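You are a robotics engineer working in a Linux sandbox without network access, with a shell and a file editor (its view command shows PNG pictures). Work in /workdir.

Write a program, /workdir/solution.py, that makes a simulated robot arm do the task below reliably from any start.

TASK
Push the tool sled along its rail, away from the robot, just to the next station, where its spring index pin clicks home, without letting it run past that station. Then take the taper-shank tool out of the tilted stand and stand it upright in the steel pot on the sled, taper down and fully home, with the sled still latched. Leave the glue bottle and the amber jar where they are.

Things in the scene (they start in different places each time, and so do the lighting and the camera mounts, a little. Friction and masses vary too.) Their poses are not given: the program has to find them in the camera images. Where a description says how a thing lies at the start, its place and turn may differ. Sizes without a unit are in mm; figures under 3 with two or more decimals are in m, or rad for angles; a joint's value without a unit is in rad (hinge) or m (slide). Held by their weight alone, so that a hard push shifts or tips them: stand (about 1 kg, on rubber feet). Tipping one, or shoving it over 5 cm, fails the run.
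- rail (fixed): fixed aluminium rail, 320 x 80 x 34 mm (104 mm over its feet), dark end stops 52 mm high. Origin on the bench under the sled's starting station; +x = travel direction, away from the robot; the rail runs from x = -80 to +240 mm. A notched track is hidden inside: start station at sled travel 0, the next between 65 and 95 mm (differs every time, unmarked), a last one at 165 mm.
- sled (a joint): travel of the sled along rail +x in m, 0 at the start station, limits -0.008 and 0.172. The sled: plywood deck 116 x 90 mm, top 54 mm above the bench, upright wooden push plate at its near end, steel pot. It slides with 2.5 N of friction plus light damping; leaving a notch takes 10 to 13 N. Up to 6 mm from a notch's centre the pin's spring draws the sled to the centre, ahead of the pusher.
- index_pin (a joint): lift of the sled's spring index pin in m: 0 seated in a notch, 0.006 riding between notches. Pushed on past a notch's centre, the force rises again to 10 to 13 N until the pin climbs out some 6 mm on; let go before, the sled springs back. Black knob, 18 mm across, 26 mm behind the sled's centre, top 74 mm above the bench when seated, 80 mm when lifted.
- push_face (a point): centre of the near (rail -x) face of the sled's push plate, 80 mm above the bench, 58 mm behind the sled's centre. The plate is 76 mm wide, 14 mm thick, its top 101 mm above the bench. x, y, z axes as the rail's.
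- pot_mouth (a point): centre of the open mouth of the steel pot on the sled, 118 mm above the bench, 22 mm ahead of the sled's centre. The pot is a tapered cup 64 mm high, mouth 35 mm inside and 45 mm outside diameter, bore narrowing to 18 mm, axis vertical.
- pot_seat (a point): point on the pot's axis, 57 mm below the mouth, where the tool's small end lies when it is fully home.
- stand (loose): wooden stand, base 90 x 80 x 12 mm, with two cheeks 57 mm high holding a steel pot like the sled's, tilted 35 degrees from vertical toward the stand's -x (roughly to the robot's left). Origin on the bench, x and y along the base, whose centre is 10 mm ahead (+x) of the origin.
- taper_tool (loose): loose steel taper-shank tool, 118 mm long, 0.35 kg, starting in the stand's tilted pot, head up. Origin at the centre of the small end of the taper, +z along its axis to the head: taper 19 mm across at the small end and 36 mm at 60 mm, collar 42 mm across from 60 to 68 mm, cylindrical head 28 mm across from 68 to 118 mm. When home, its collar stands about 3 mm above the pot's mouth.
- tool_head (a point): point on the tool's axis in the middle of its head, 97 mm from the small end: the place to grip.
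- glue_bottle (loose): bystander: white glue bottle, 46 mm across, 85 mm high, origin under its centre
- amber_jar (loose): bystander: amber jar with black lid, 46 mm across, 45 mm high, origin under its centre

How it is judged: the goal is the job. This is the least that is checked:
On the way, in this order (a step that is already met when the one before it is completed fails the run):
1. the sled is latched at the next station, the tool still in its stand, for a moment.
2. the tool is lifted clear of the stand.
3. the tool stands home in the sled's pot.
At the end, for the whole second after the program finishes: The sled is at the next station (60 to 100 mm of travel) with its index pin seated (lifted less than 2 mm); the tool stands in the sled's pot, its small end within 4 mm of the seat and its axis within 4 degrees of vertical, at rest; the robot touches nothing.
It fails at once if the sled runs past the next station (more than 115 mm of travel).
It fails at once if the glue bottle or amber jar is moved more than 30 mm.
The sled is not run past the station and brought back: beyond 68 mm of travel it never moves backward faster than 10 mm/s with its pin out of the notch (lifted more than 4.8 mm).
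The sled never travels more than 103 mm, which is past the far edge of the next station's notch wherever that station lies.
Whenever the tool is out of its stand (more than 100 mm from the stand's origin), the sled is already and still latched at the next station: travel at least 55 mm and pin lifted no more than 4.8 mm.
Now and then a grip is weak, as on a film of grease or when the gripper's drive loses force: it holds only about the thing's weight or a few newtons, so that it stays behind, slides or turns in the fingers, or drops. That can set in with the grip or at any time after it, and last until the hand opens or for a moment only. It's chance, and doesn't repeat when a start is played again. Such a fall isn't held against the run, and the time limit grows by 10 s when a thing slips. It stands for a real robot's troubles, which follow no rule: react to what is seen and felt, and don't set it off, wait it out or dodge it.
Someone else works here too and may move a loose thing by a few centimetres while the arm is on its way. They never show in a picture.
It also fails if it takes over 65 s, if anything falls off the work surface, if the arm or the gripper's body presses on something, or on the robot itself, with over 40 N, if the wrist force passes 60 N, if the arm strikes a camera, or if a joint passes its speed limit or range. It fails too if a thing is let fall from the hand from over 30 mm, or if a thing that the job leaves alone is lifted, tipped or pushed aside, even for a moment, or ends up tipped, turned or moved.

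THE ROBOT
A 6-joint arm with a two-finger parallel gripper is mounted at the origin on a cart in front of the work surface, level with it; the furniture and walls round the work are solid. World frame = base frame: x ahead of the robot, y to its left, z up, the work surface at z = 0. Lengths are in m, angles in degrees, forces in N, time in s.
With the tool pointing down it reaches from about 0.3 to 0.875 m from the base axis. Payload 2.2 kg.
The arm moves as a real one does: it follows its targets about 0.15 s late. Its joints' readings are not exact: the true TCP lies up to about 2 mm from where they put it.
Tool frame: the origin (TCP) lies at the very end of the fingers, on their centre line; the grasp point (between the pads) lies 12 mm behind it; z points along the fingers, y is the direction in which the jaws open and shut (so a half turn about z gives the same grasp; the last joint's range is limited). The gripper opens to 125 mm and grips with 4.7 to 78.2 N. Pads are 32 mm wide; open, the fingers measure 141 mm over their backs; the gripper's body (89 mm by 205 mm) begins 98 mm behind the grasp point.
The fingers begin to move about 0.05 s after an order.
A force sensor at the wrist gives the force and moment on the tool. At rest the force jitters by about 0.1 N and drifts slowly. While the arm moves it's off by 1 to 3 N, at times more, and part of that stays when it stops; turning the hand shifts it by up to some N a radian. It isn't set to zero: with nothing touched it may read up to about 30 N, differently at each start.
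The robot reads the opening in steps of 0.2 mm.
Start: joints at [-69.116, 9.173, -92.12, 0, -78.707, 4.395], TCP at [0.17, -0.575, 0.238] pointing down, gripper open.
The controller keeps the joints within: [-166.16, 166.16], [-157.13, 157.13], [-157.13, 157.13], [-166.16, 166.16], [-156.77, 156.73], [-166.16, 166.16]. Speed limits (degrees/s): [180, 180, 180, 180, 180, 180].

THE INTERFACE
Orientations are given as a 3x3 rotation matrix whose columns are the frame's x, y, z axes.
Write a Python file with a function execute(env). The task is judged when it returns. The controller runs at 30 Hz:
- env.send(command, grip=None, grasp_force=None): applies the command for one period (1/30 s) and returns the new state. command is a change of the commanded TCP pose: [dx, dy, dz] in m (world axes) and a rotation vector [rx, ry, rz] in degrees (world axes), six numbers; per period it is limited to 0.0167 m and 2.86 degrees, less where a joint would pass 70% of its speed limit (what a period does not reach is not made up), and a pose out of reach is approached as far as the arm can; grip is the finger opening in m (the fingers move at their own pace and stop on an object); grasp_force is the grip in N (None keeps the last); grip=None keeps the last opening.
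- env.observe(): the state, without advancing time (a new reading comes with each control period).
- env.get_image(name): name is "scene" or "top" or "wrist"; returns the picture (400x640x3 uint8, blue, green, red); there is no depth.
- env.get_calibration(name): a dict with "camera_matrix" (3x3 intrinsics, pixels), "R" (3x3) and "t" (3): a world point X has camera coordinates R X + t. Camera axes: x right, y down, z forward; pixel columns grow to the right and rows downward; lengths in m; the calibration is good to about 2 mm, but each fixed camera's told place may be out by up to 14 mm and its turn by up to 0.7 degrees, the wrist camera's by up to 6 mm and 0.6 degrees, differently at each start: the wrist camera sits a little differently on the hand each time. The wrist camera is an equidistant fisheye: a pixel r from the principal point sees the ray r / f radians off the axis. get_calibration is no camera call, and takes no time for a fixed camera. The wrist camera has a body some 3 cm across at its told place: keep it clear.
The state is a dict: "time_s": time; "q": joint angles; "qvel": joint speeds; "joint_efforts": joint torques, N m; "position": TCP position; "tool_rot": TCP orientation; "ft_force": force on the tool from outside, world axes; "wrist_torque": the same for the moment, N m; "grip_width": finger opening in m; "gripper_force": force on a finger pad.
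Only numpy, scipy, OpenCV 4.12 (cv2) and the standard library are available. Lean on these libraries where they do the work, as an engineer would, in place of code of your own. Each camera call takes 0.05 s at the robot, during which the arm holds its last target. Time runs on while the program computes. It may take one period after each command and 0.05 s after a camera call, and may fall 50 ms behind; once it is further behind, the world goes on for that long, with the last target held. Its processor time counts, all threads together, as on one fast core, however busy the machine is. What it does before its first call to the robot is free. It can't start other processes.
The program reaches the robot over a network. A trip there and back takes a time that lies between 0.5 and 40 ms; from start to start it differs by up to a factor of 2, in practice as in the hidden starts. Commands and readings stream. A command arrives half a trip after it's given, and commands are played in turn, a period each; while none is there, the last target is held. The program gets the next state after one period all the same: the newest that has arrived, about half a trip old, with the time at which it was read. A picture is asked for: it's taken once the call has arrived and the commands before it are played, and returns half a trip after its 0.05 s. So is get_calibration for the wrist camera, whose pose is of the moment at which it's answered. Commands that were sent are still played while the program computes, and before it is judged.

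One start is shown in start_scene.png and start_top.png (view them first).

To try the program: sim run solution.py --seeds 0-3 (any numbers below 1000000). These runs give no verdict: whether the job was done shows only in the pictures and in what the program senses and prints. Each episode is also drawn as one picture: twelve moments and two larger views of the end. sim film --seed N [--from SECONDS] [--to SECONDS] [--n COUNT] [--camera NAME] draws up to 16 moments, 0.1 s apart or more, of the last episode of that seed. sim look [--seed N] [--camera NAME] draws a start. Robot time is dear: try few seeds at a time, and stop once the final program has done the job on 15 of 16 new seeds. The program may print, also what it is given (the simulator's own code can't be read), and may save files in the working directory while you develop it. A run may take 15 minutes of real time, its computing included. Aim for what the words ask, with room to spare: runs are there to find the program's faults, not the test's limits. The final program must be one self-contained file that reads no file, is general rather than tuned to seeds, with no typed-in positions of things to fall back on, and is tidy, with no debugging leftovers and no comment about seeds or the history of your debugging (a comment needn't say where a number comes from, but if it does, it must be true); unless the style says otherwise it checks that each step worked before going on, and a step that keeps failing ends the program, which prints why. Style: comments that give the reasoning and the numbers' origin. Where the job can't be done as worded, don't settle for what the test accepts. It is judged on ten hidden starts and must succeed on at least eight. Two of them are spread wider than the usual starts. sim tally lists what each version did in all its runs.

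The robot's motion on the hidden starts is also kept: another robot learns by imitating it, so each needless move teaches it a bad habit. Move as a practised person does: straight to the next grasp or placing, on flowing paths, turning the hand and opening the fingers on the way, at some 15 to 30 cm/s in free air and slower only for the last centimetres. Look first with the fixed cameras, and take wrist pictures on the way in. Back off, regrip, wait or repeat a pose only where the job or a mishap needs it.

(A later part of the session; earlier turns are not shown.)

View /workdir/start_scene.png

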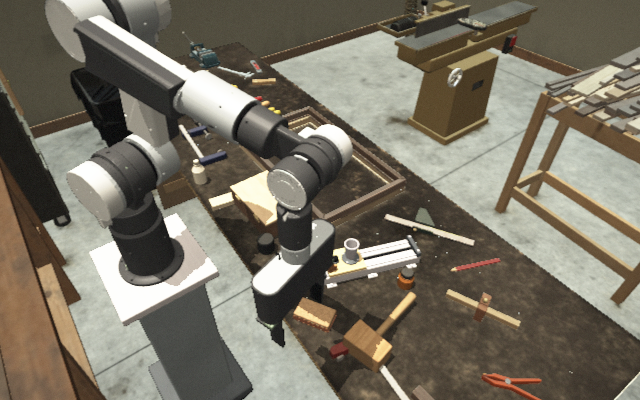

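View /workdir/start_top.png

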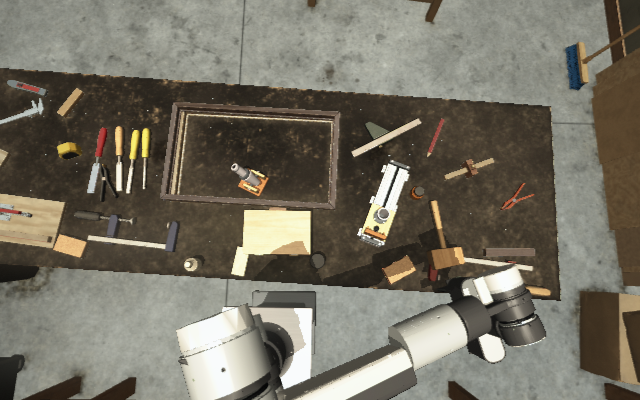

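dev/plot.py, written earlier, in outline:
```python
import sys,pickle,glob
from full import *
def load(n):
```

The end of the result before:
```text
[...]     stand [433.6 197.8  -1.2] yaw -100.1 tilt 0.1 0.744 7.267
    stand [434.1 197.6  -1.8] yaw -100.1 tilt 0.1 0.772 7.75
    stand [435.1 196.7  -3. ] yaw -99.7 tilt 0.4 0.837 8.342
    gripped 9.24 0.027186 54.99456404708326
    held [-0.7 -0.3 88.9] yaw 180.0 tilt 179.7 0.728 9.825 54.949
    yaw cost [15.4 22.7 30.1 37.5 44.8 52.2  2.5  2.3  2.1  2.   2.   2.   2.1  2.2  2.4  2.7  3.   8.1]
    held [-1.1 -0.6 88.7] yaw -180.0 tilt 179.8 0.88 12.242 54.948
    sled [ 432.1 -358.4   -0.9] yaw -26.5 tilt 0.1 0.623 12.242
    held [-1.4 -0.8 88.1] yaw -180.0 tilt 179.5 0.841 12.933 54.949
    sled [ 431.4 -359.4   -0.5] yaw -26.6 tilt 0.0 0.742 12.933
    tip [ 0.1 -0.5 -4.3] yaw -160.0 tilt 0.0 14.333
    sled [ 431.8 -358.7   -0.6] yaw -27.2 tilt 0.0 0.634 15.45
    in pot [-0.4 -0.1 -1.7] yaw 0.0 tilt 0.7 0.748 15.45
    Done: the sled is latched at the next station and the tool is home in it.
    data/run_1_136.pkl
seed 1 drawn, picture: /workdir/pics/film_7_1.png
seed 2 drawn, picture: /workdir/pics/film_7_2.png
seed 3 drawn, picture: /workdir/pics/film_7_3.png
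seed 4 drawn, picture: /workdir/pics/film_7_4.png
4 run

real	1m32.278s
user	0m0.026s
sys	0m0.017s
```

```bash
cd /workdir; cat > dev/show.py <<'E'
import sys
from plot import *
# show.py run t0 t1 [run t0 t1 ...]
a=sys.argv[1:];ims=[];full=a[-1]=='f'
for k in range(0,len(a)-2,3):
    log,pics,cal=load(a[k])
    for n,im,s0,s1 in pics:
        if float(a[k+1])<=s1['time_s']<=float(a[k+2]):
            c=im.copy() if full else cv2.resize(im[150:350,260:420],None,fx=3,fy=3,interpolation=cv2.INTER_CUBIC)
            cv2.putText(c,'%s %.2f'%(a[k],s1['time_s']),(5,20),0,.7,(0,255,0),2);ims.append(c)
w=3 if full else 4
while len(ims)%w: ims.append(ims[0]*0)
cv2.imwrite('dev/m.png',np.vstack([np.hstack(ims[i:i+w]) for i in range(0,len(ims),w)]))
E
python3 dev/show.py 4 9 15.6 3 12 18.7 2 8.8 14
```

View /workdir/dev/m.png

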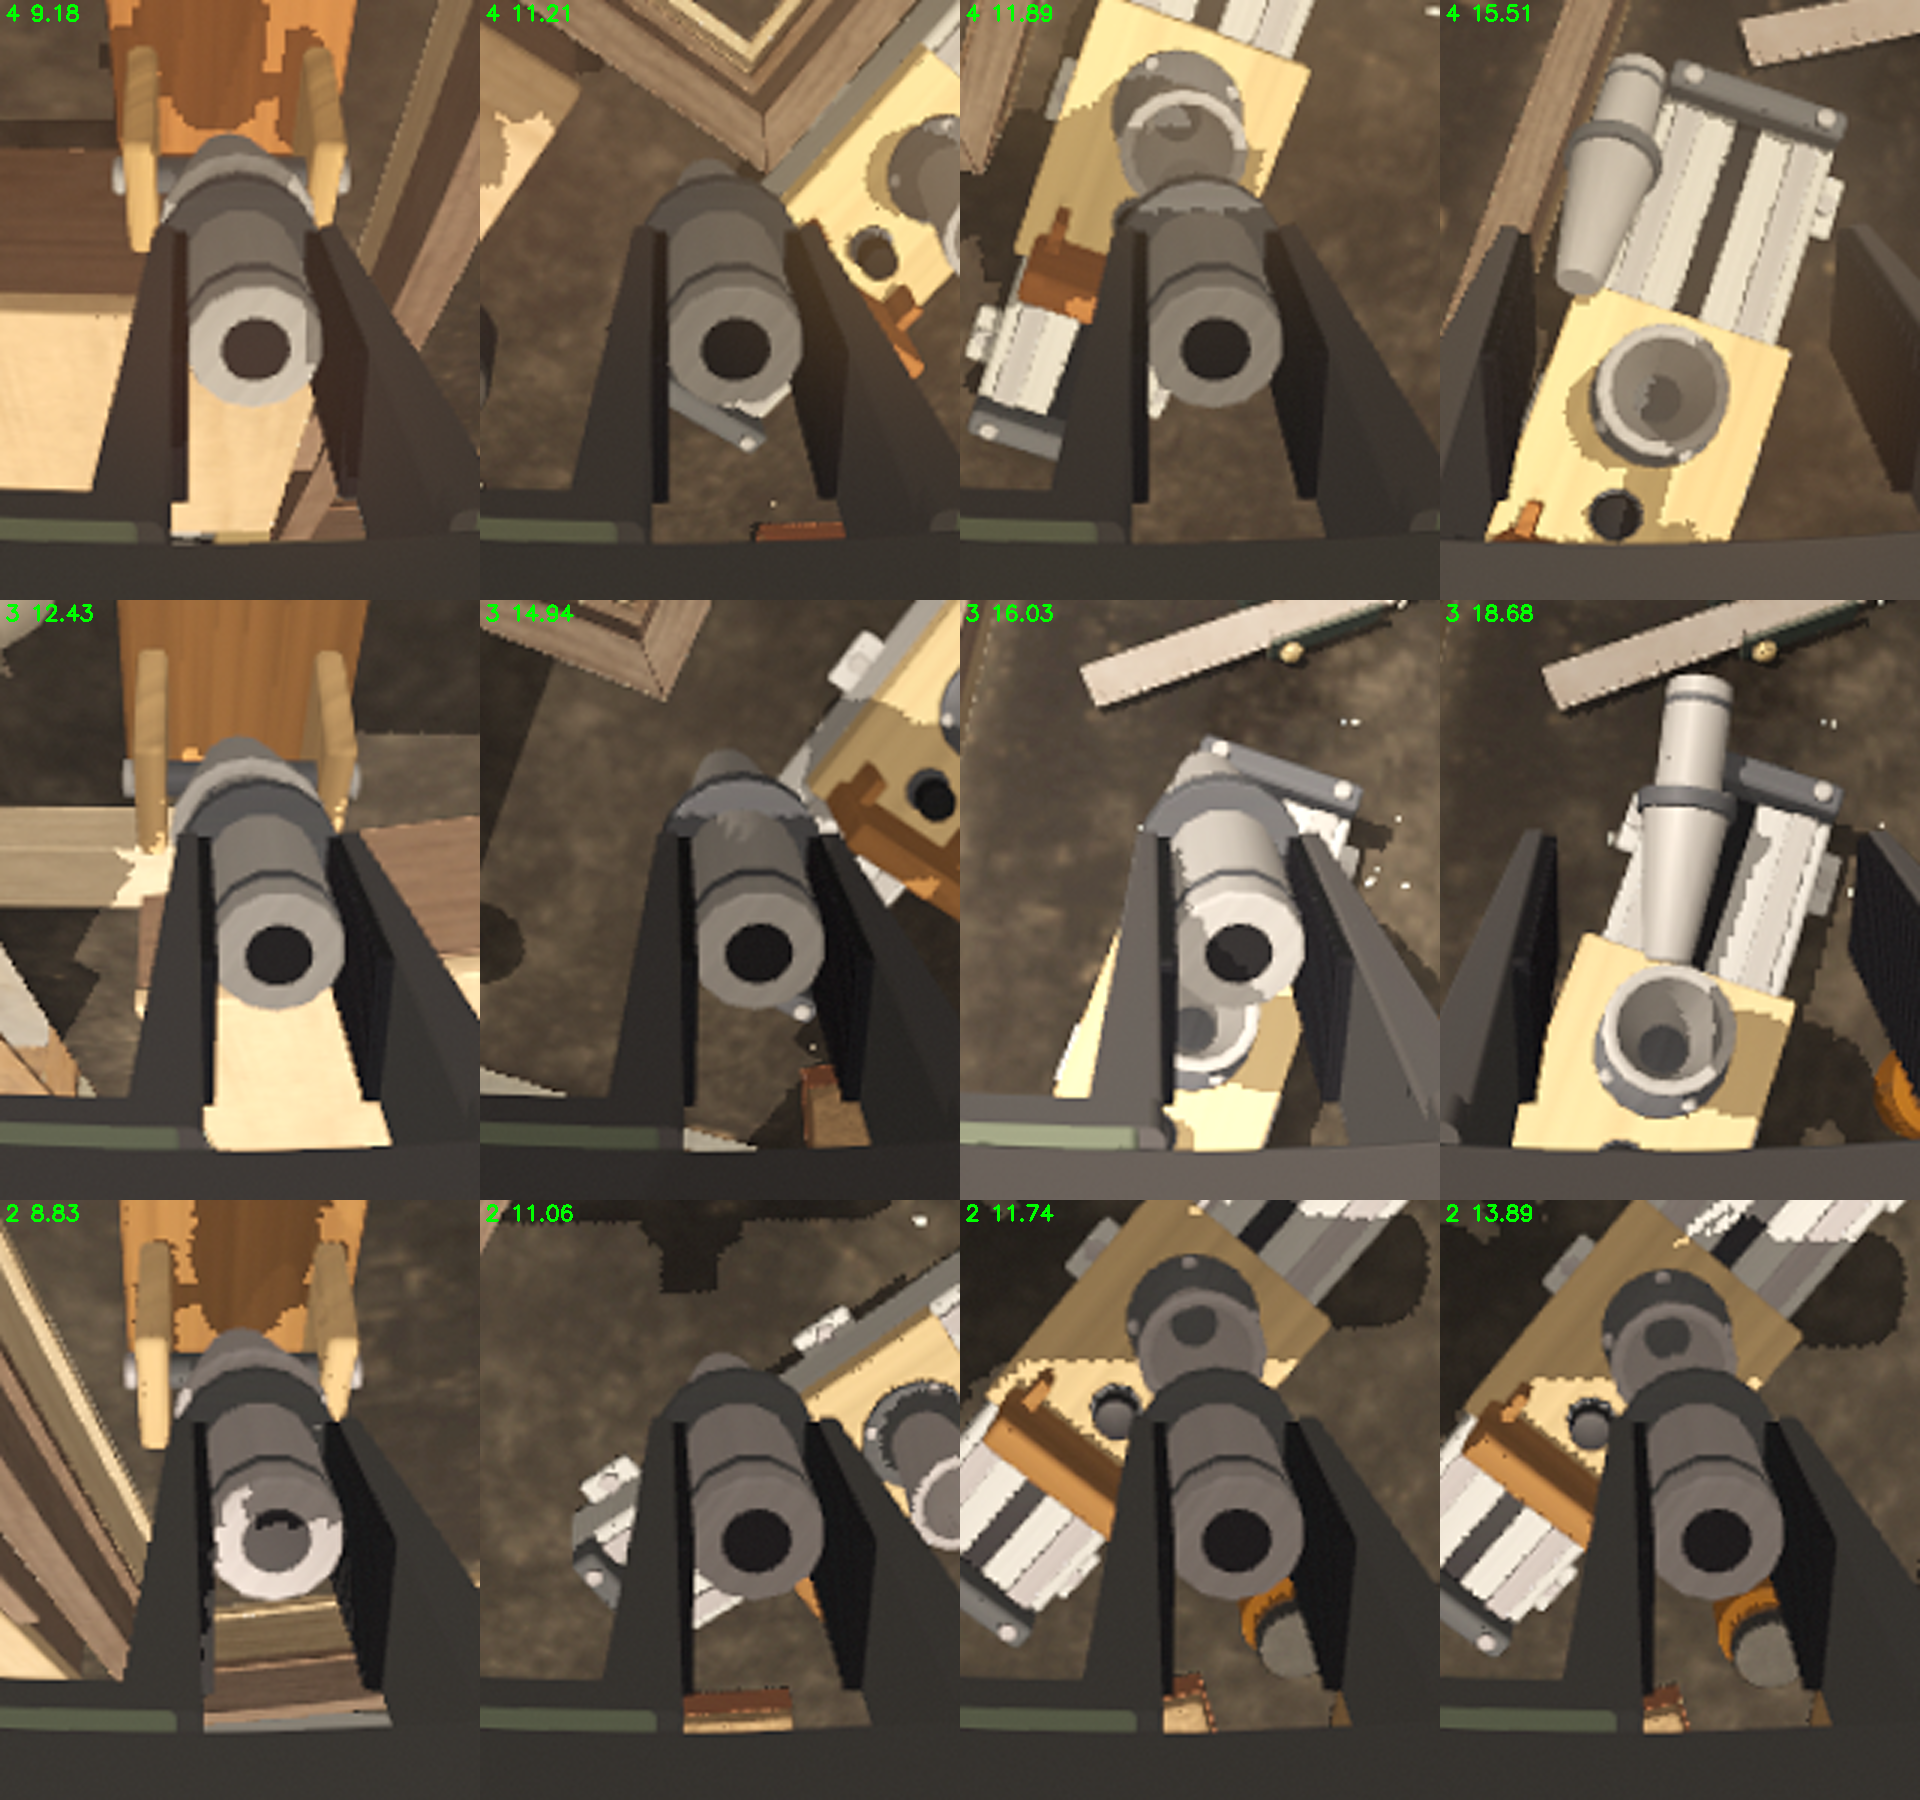

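```bash
cd /workdir; cat > dev/ba3.py <<'E'
from plot import *
from scipy.optimize import least_squares
from scipy.spatial.transform import Slerp
np.set_printoptions(precision=2,suppress=True,linewidth=170)
def H(s): return frame(s['tool_rot'],s['position'])
class Fake:
    def __init__(s,cal,pic): s.cal=cal;s.pic=pic;s.st=cal['wrist'][1]
    def observe(s): return s.st
    def get_calibration(s,n): return s.cal[n][0]
    def get_image(s,n): s.st=s.pic[3];return s.pic[1]
def arm_of(cal,pics):
    p=[p for p in pics if p[0]=='wrist'][0];a=Arm(Fake(cal,p));a.told=a.hand_eye.copy();a.state=p[2];a.calibrate();return a
def view_of(a,p,**k):
    a.env.pic=p;a.state=p[2];return a.wrist_view(**k)
if __name__=='__main__':
  for run,sl,st,t1,t2,t3 in((0,(421,-350,-45.1),(667.5,181.5,-138),3,8,10),(4,(446,-298,-3.7),(449,142,-88),3,6,8),(3,(444,-348,-13.6),(397,202,-100.7),3,7,9),(2,(452.5,-405,-25.8),(618,65.5,-105),3,6,8),(1,(358,-319.5,-27),(434,197.5,-100),3,7,9)):
    log,pics,cal=load(run);a=arm_of(cal,pics)
    print(run,a.lens[[0,0,1],[0,2,2]],np.linalg.inv(a.told)[:3,3]*1000,np.linalg.inv(a.hand_eye)[:3,3]*1000,[round((p[3]['time_s']-p[2]['time_s'])*1000) for p in pics[:10]],pics[0][2]['q'])
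    S=[l[0] for l in log]+[p[3] for p in pics]+[pics[0][2]]; ts,ix=np.unique([s['time_s'] for s in S],return_index=True); S=[S[i] for i in ix]
    P=np.array([s['position'] for s in S]); slp=Slerp(ts,Rotation.from_matrix([s['tool_rot'] for s in S]))
    Ht=lambda t:frame(slp(t).as_matrix(),[np.interp(t,ts,P[:,k]) for k in range(3)])
    W=[p for p in pics if p[0]=='wrist']
    items=[('p',W[0])]+[('r',p) for p in W[1:] if p[3]['time_s']<t1]+[('s',p) for p in W if t2<p[3]['time_s']<t3]+[('p',p) for p in W if t2<p[3]['time_s']<t3]
    V=[view_of(a,p,hide_fingers=k!='p') for k,p in items]
    M=[{'r':SLED_AT_START,'s':LOADED_STAND}.get(k) or Model(pads(p[3]['grip_width'])) for k,p in items]
    def setup(x):
        Ts=[]
        for (k,p),v in zip(items,V):
            h=Ht(p[3]['time_s']-.05+x[9]*MM);v.extrinsic=pose(x[:3]*MM,x[3:6]*DEG)@a.hand_eye@np.linalg.inv(h);v.focal=a.lens[0,0]+x[6];v.centre=a.lens[:2,2]+x[7:9]
            y=x[10:14] if k=='r' else x[14:18]
            Ts.append(h if k=='p' else pose(y[:3]*MM,y[3]*DEG*Z))
        return Ts
    for free in (0.01,1):
      x=np.r_[np.zeros(10),sl[:2],0,sl[2],st[:2],0,st[2]];x0=x.copy();sig=np.r_[5,5,5,1,1,1,5*free,5*free,5*free,20,9,9,1,5,9,9,1,5]
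      for r in(5,3,2,2):
        Ts=setup(x);ms=[v.edges(m,T,r) for v,m,T in zip(V,M,Ts)]
        def res(x): return np.concatenate([((v.project(T,m[0])-m[2])*m[1]).sum(1) for v,m,T in zip(V,ms,setup(x))]+[.7*(x-x0)/sig])
        o=least_squares(res,x,loss='cauchy',f_scale=.3*r,max_nfev=6);x=o.x
      print('   he',x[:6],'intr',x[6:9],'dt',x[9].round(1),x[10:],np.median(abs(o.fun)).round(3))
E
python3 dev/ba3.py; python3 dev/plot.py 3 2 13
```

View /workdir/dev/m.png

```text
cal 0.7094594594594594 [[-4.94  1.64 -0.37]
 [ 0.21 -0.   -0.21]]
0 [316.1  321.67 202.76] [  80.74  -17.81 -205.16] [  85.73  -19.91 -204.72] [58, 50, 50, 50, 58, 50, 50, 50, 58, 50] [-69.11   9.17 -92.71   0.14 -78.71   4.39]
   he [ 1.29 -0.67  0.47 -0.12 -0.28  0.26] intr [-0.    0.01 -0.  ] dt -3.8 [ 420.93 -350.16   -0.79  -45.07  667.25  180.81    1.25 -137.9 ] 0.373
   he [ 0.79 -0.25  0.29 -0.24 -2.11  0.17] intr [ 0.23 10.63 -0.94] dt -6.6 [ 421.05 -350.67   -1.8   -44.78  666.93  180.48    0.6  -137.92] 0.375
cal 0.8040540540540541 [[-3.82 -3.96  0.36]
 [ 0.09 -0.   -0.21]]
4 [316.1  321.67 202.76] [  80.74  -17.8  -205.19] [  84.6   -13.86 -205.53] [58, 50, 58, 50, 50, 58, 50, 58, 50, 58] [-69.11   9.18 -92.71   0.14 -78.71   4.4 ]
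   he [ 0.89 -0.36  0.19 -0.1  -0.17  0.28] intr [0. 0. 0.] dt -5.5 [ 445.35 -299.38    2.63   -3.05  448.93  142.08    0.29  -87.82] 0.385
   he [ 0.73 -1.19  1.7   1.63 -1.93  0.22] intr [ 2.2   9.75 10.59] dt -6.6 [ 445.67 -299.74    0.36   -3.27  448.88  141.6    -0.14  -87.84] 0.359
cal 0.8378378378378378 [[-6.05  1.27  1.4 ]
 [-0.14 -0.    0.07]]
3 [316.1  321.67 202.76] [  80.74  -17.77 -205.19] [  86.76  -18.63 -206.63] [58, 50, 50, 58, 50, 50, 50, 58, 50, 50] [-69.11   9.18 -92.71   0.14 -78.72   4.4 ]
   he [-0.45  0.14 -0.63  0.04  0.26  0.42] intr [-0.  0. -0.] dt -4.1 [ 444.39 -347.44   -2.04  -13.51  396.14  202.21    0.36 -100.93] 0.381
   he [-0.87  0.59 -0.29 -0.76 -0.38  0.23] intr [-0.48  3.86 -4.99] dt -4.2 [ 444.44 -347.63   -1.12  -13.33  396.46  202.43    0.85 -100.98] 0.371
cal 0.722972972972973 [[-1.45  0.16 -0.96]
 [ 0.04 -0.05 -0.08]]
2 [316.1  321.67 202.76] [  80.74  -17.79 -205.19] [  82.04  -17.97 -204.28] [58, 50, 50, 58, 50, 50, 58, 50, 50, 58] [-69.11   9.18 -92.71   0.14 -78.71   4.39]
   he [ 1.28 -0.48 -1.06 -0.2  -0.28  0.26] intr [-0.  0.  0.] dt -2.0 [ 452.21 -405.54   -0.24  -25.47  617.3    65.44    0.32 -104.5 ] 0.366
   he [ 0.95 -0.32 -0.65  0.07 -1.84  0.11] intr [0.34 8.88 1.37] dt -3.3 [ 452.29 -405.93   -0.76  -25.28  617.32   65.17    0.24 -104.59] 0.362
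cal 0.7635135135135135 [[ 0.32  1.36 -2.44]
 [-0.2   0.01  0.5 ]]
1 [316.1  321.67 202.76] [  80.74  -17.79 -205.18] [  80.29  -19.13 -202.8 ] [58, 50, 50, 58, 50, 58, 50, 50, 58, 50] [-69.11   9.18 -92.71   0.14 -78.71   4.39]
   he [-1.16 -0.34 -0.09 -0.39 -0.03 -0.72] intr [ 0.  0. -0.] dt -2.8 [ 359.   -323.4    -8.07  -27.55  437.14  195.84   -5.9   -99.87] 0.356
   he [-1.33 -0.28  0.01 -0.52 -0.45 -0.74] intr [ 0.    2.49 -0.76] dt -3.2 [ 359.1  -323.47   -8.    -27.46  437.1   195.87   -5.85  -99.9 ] 0.341
```

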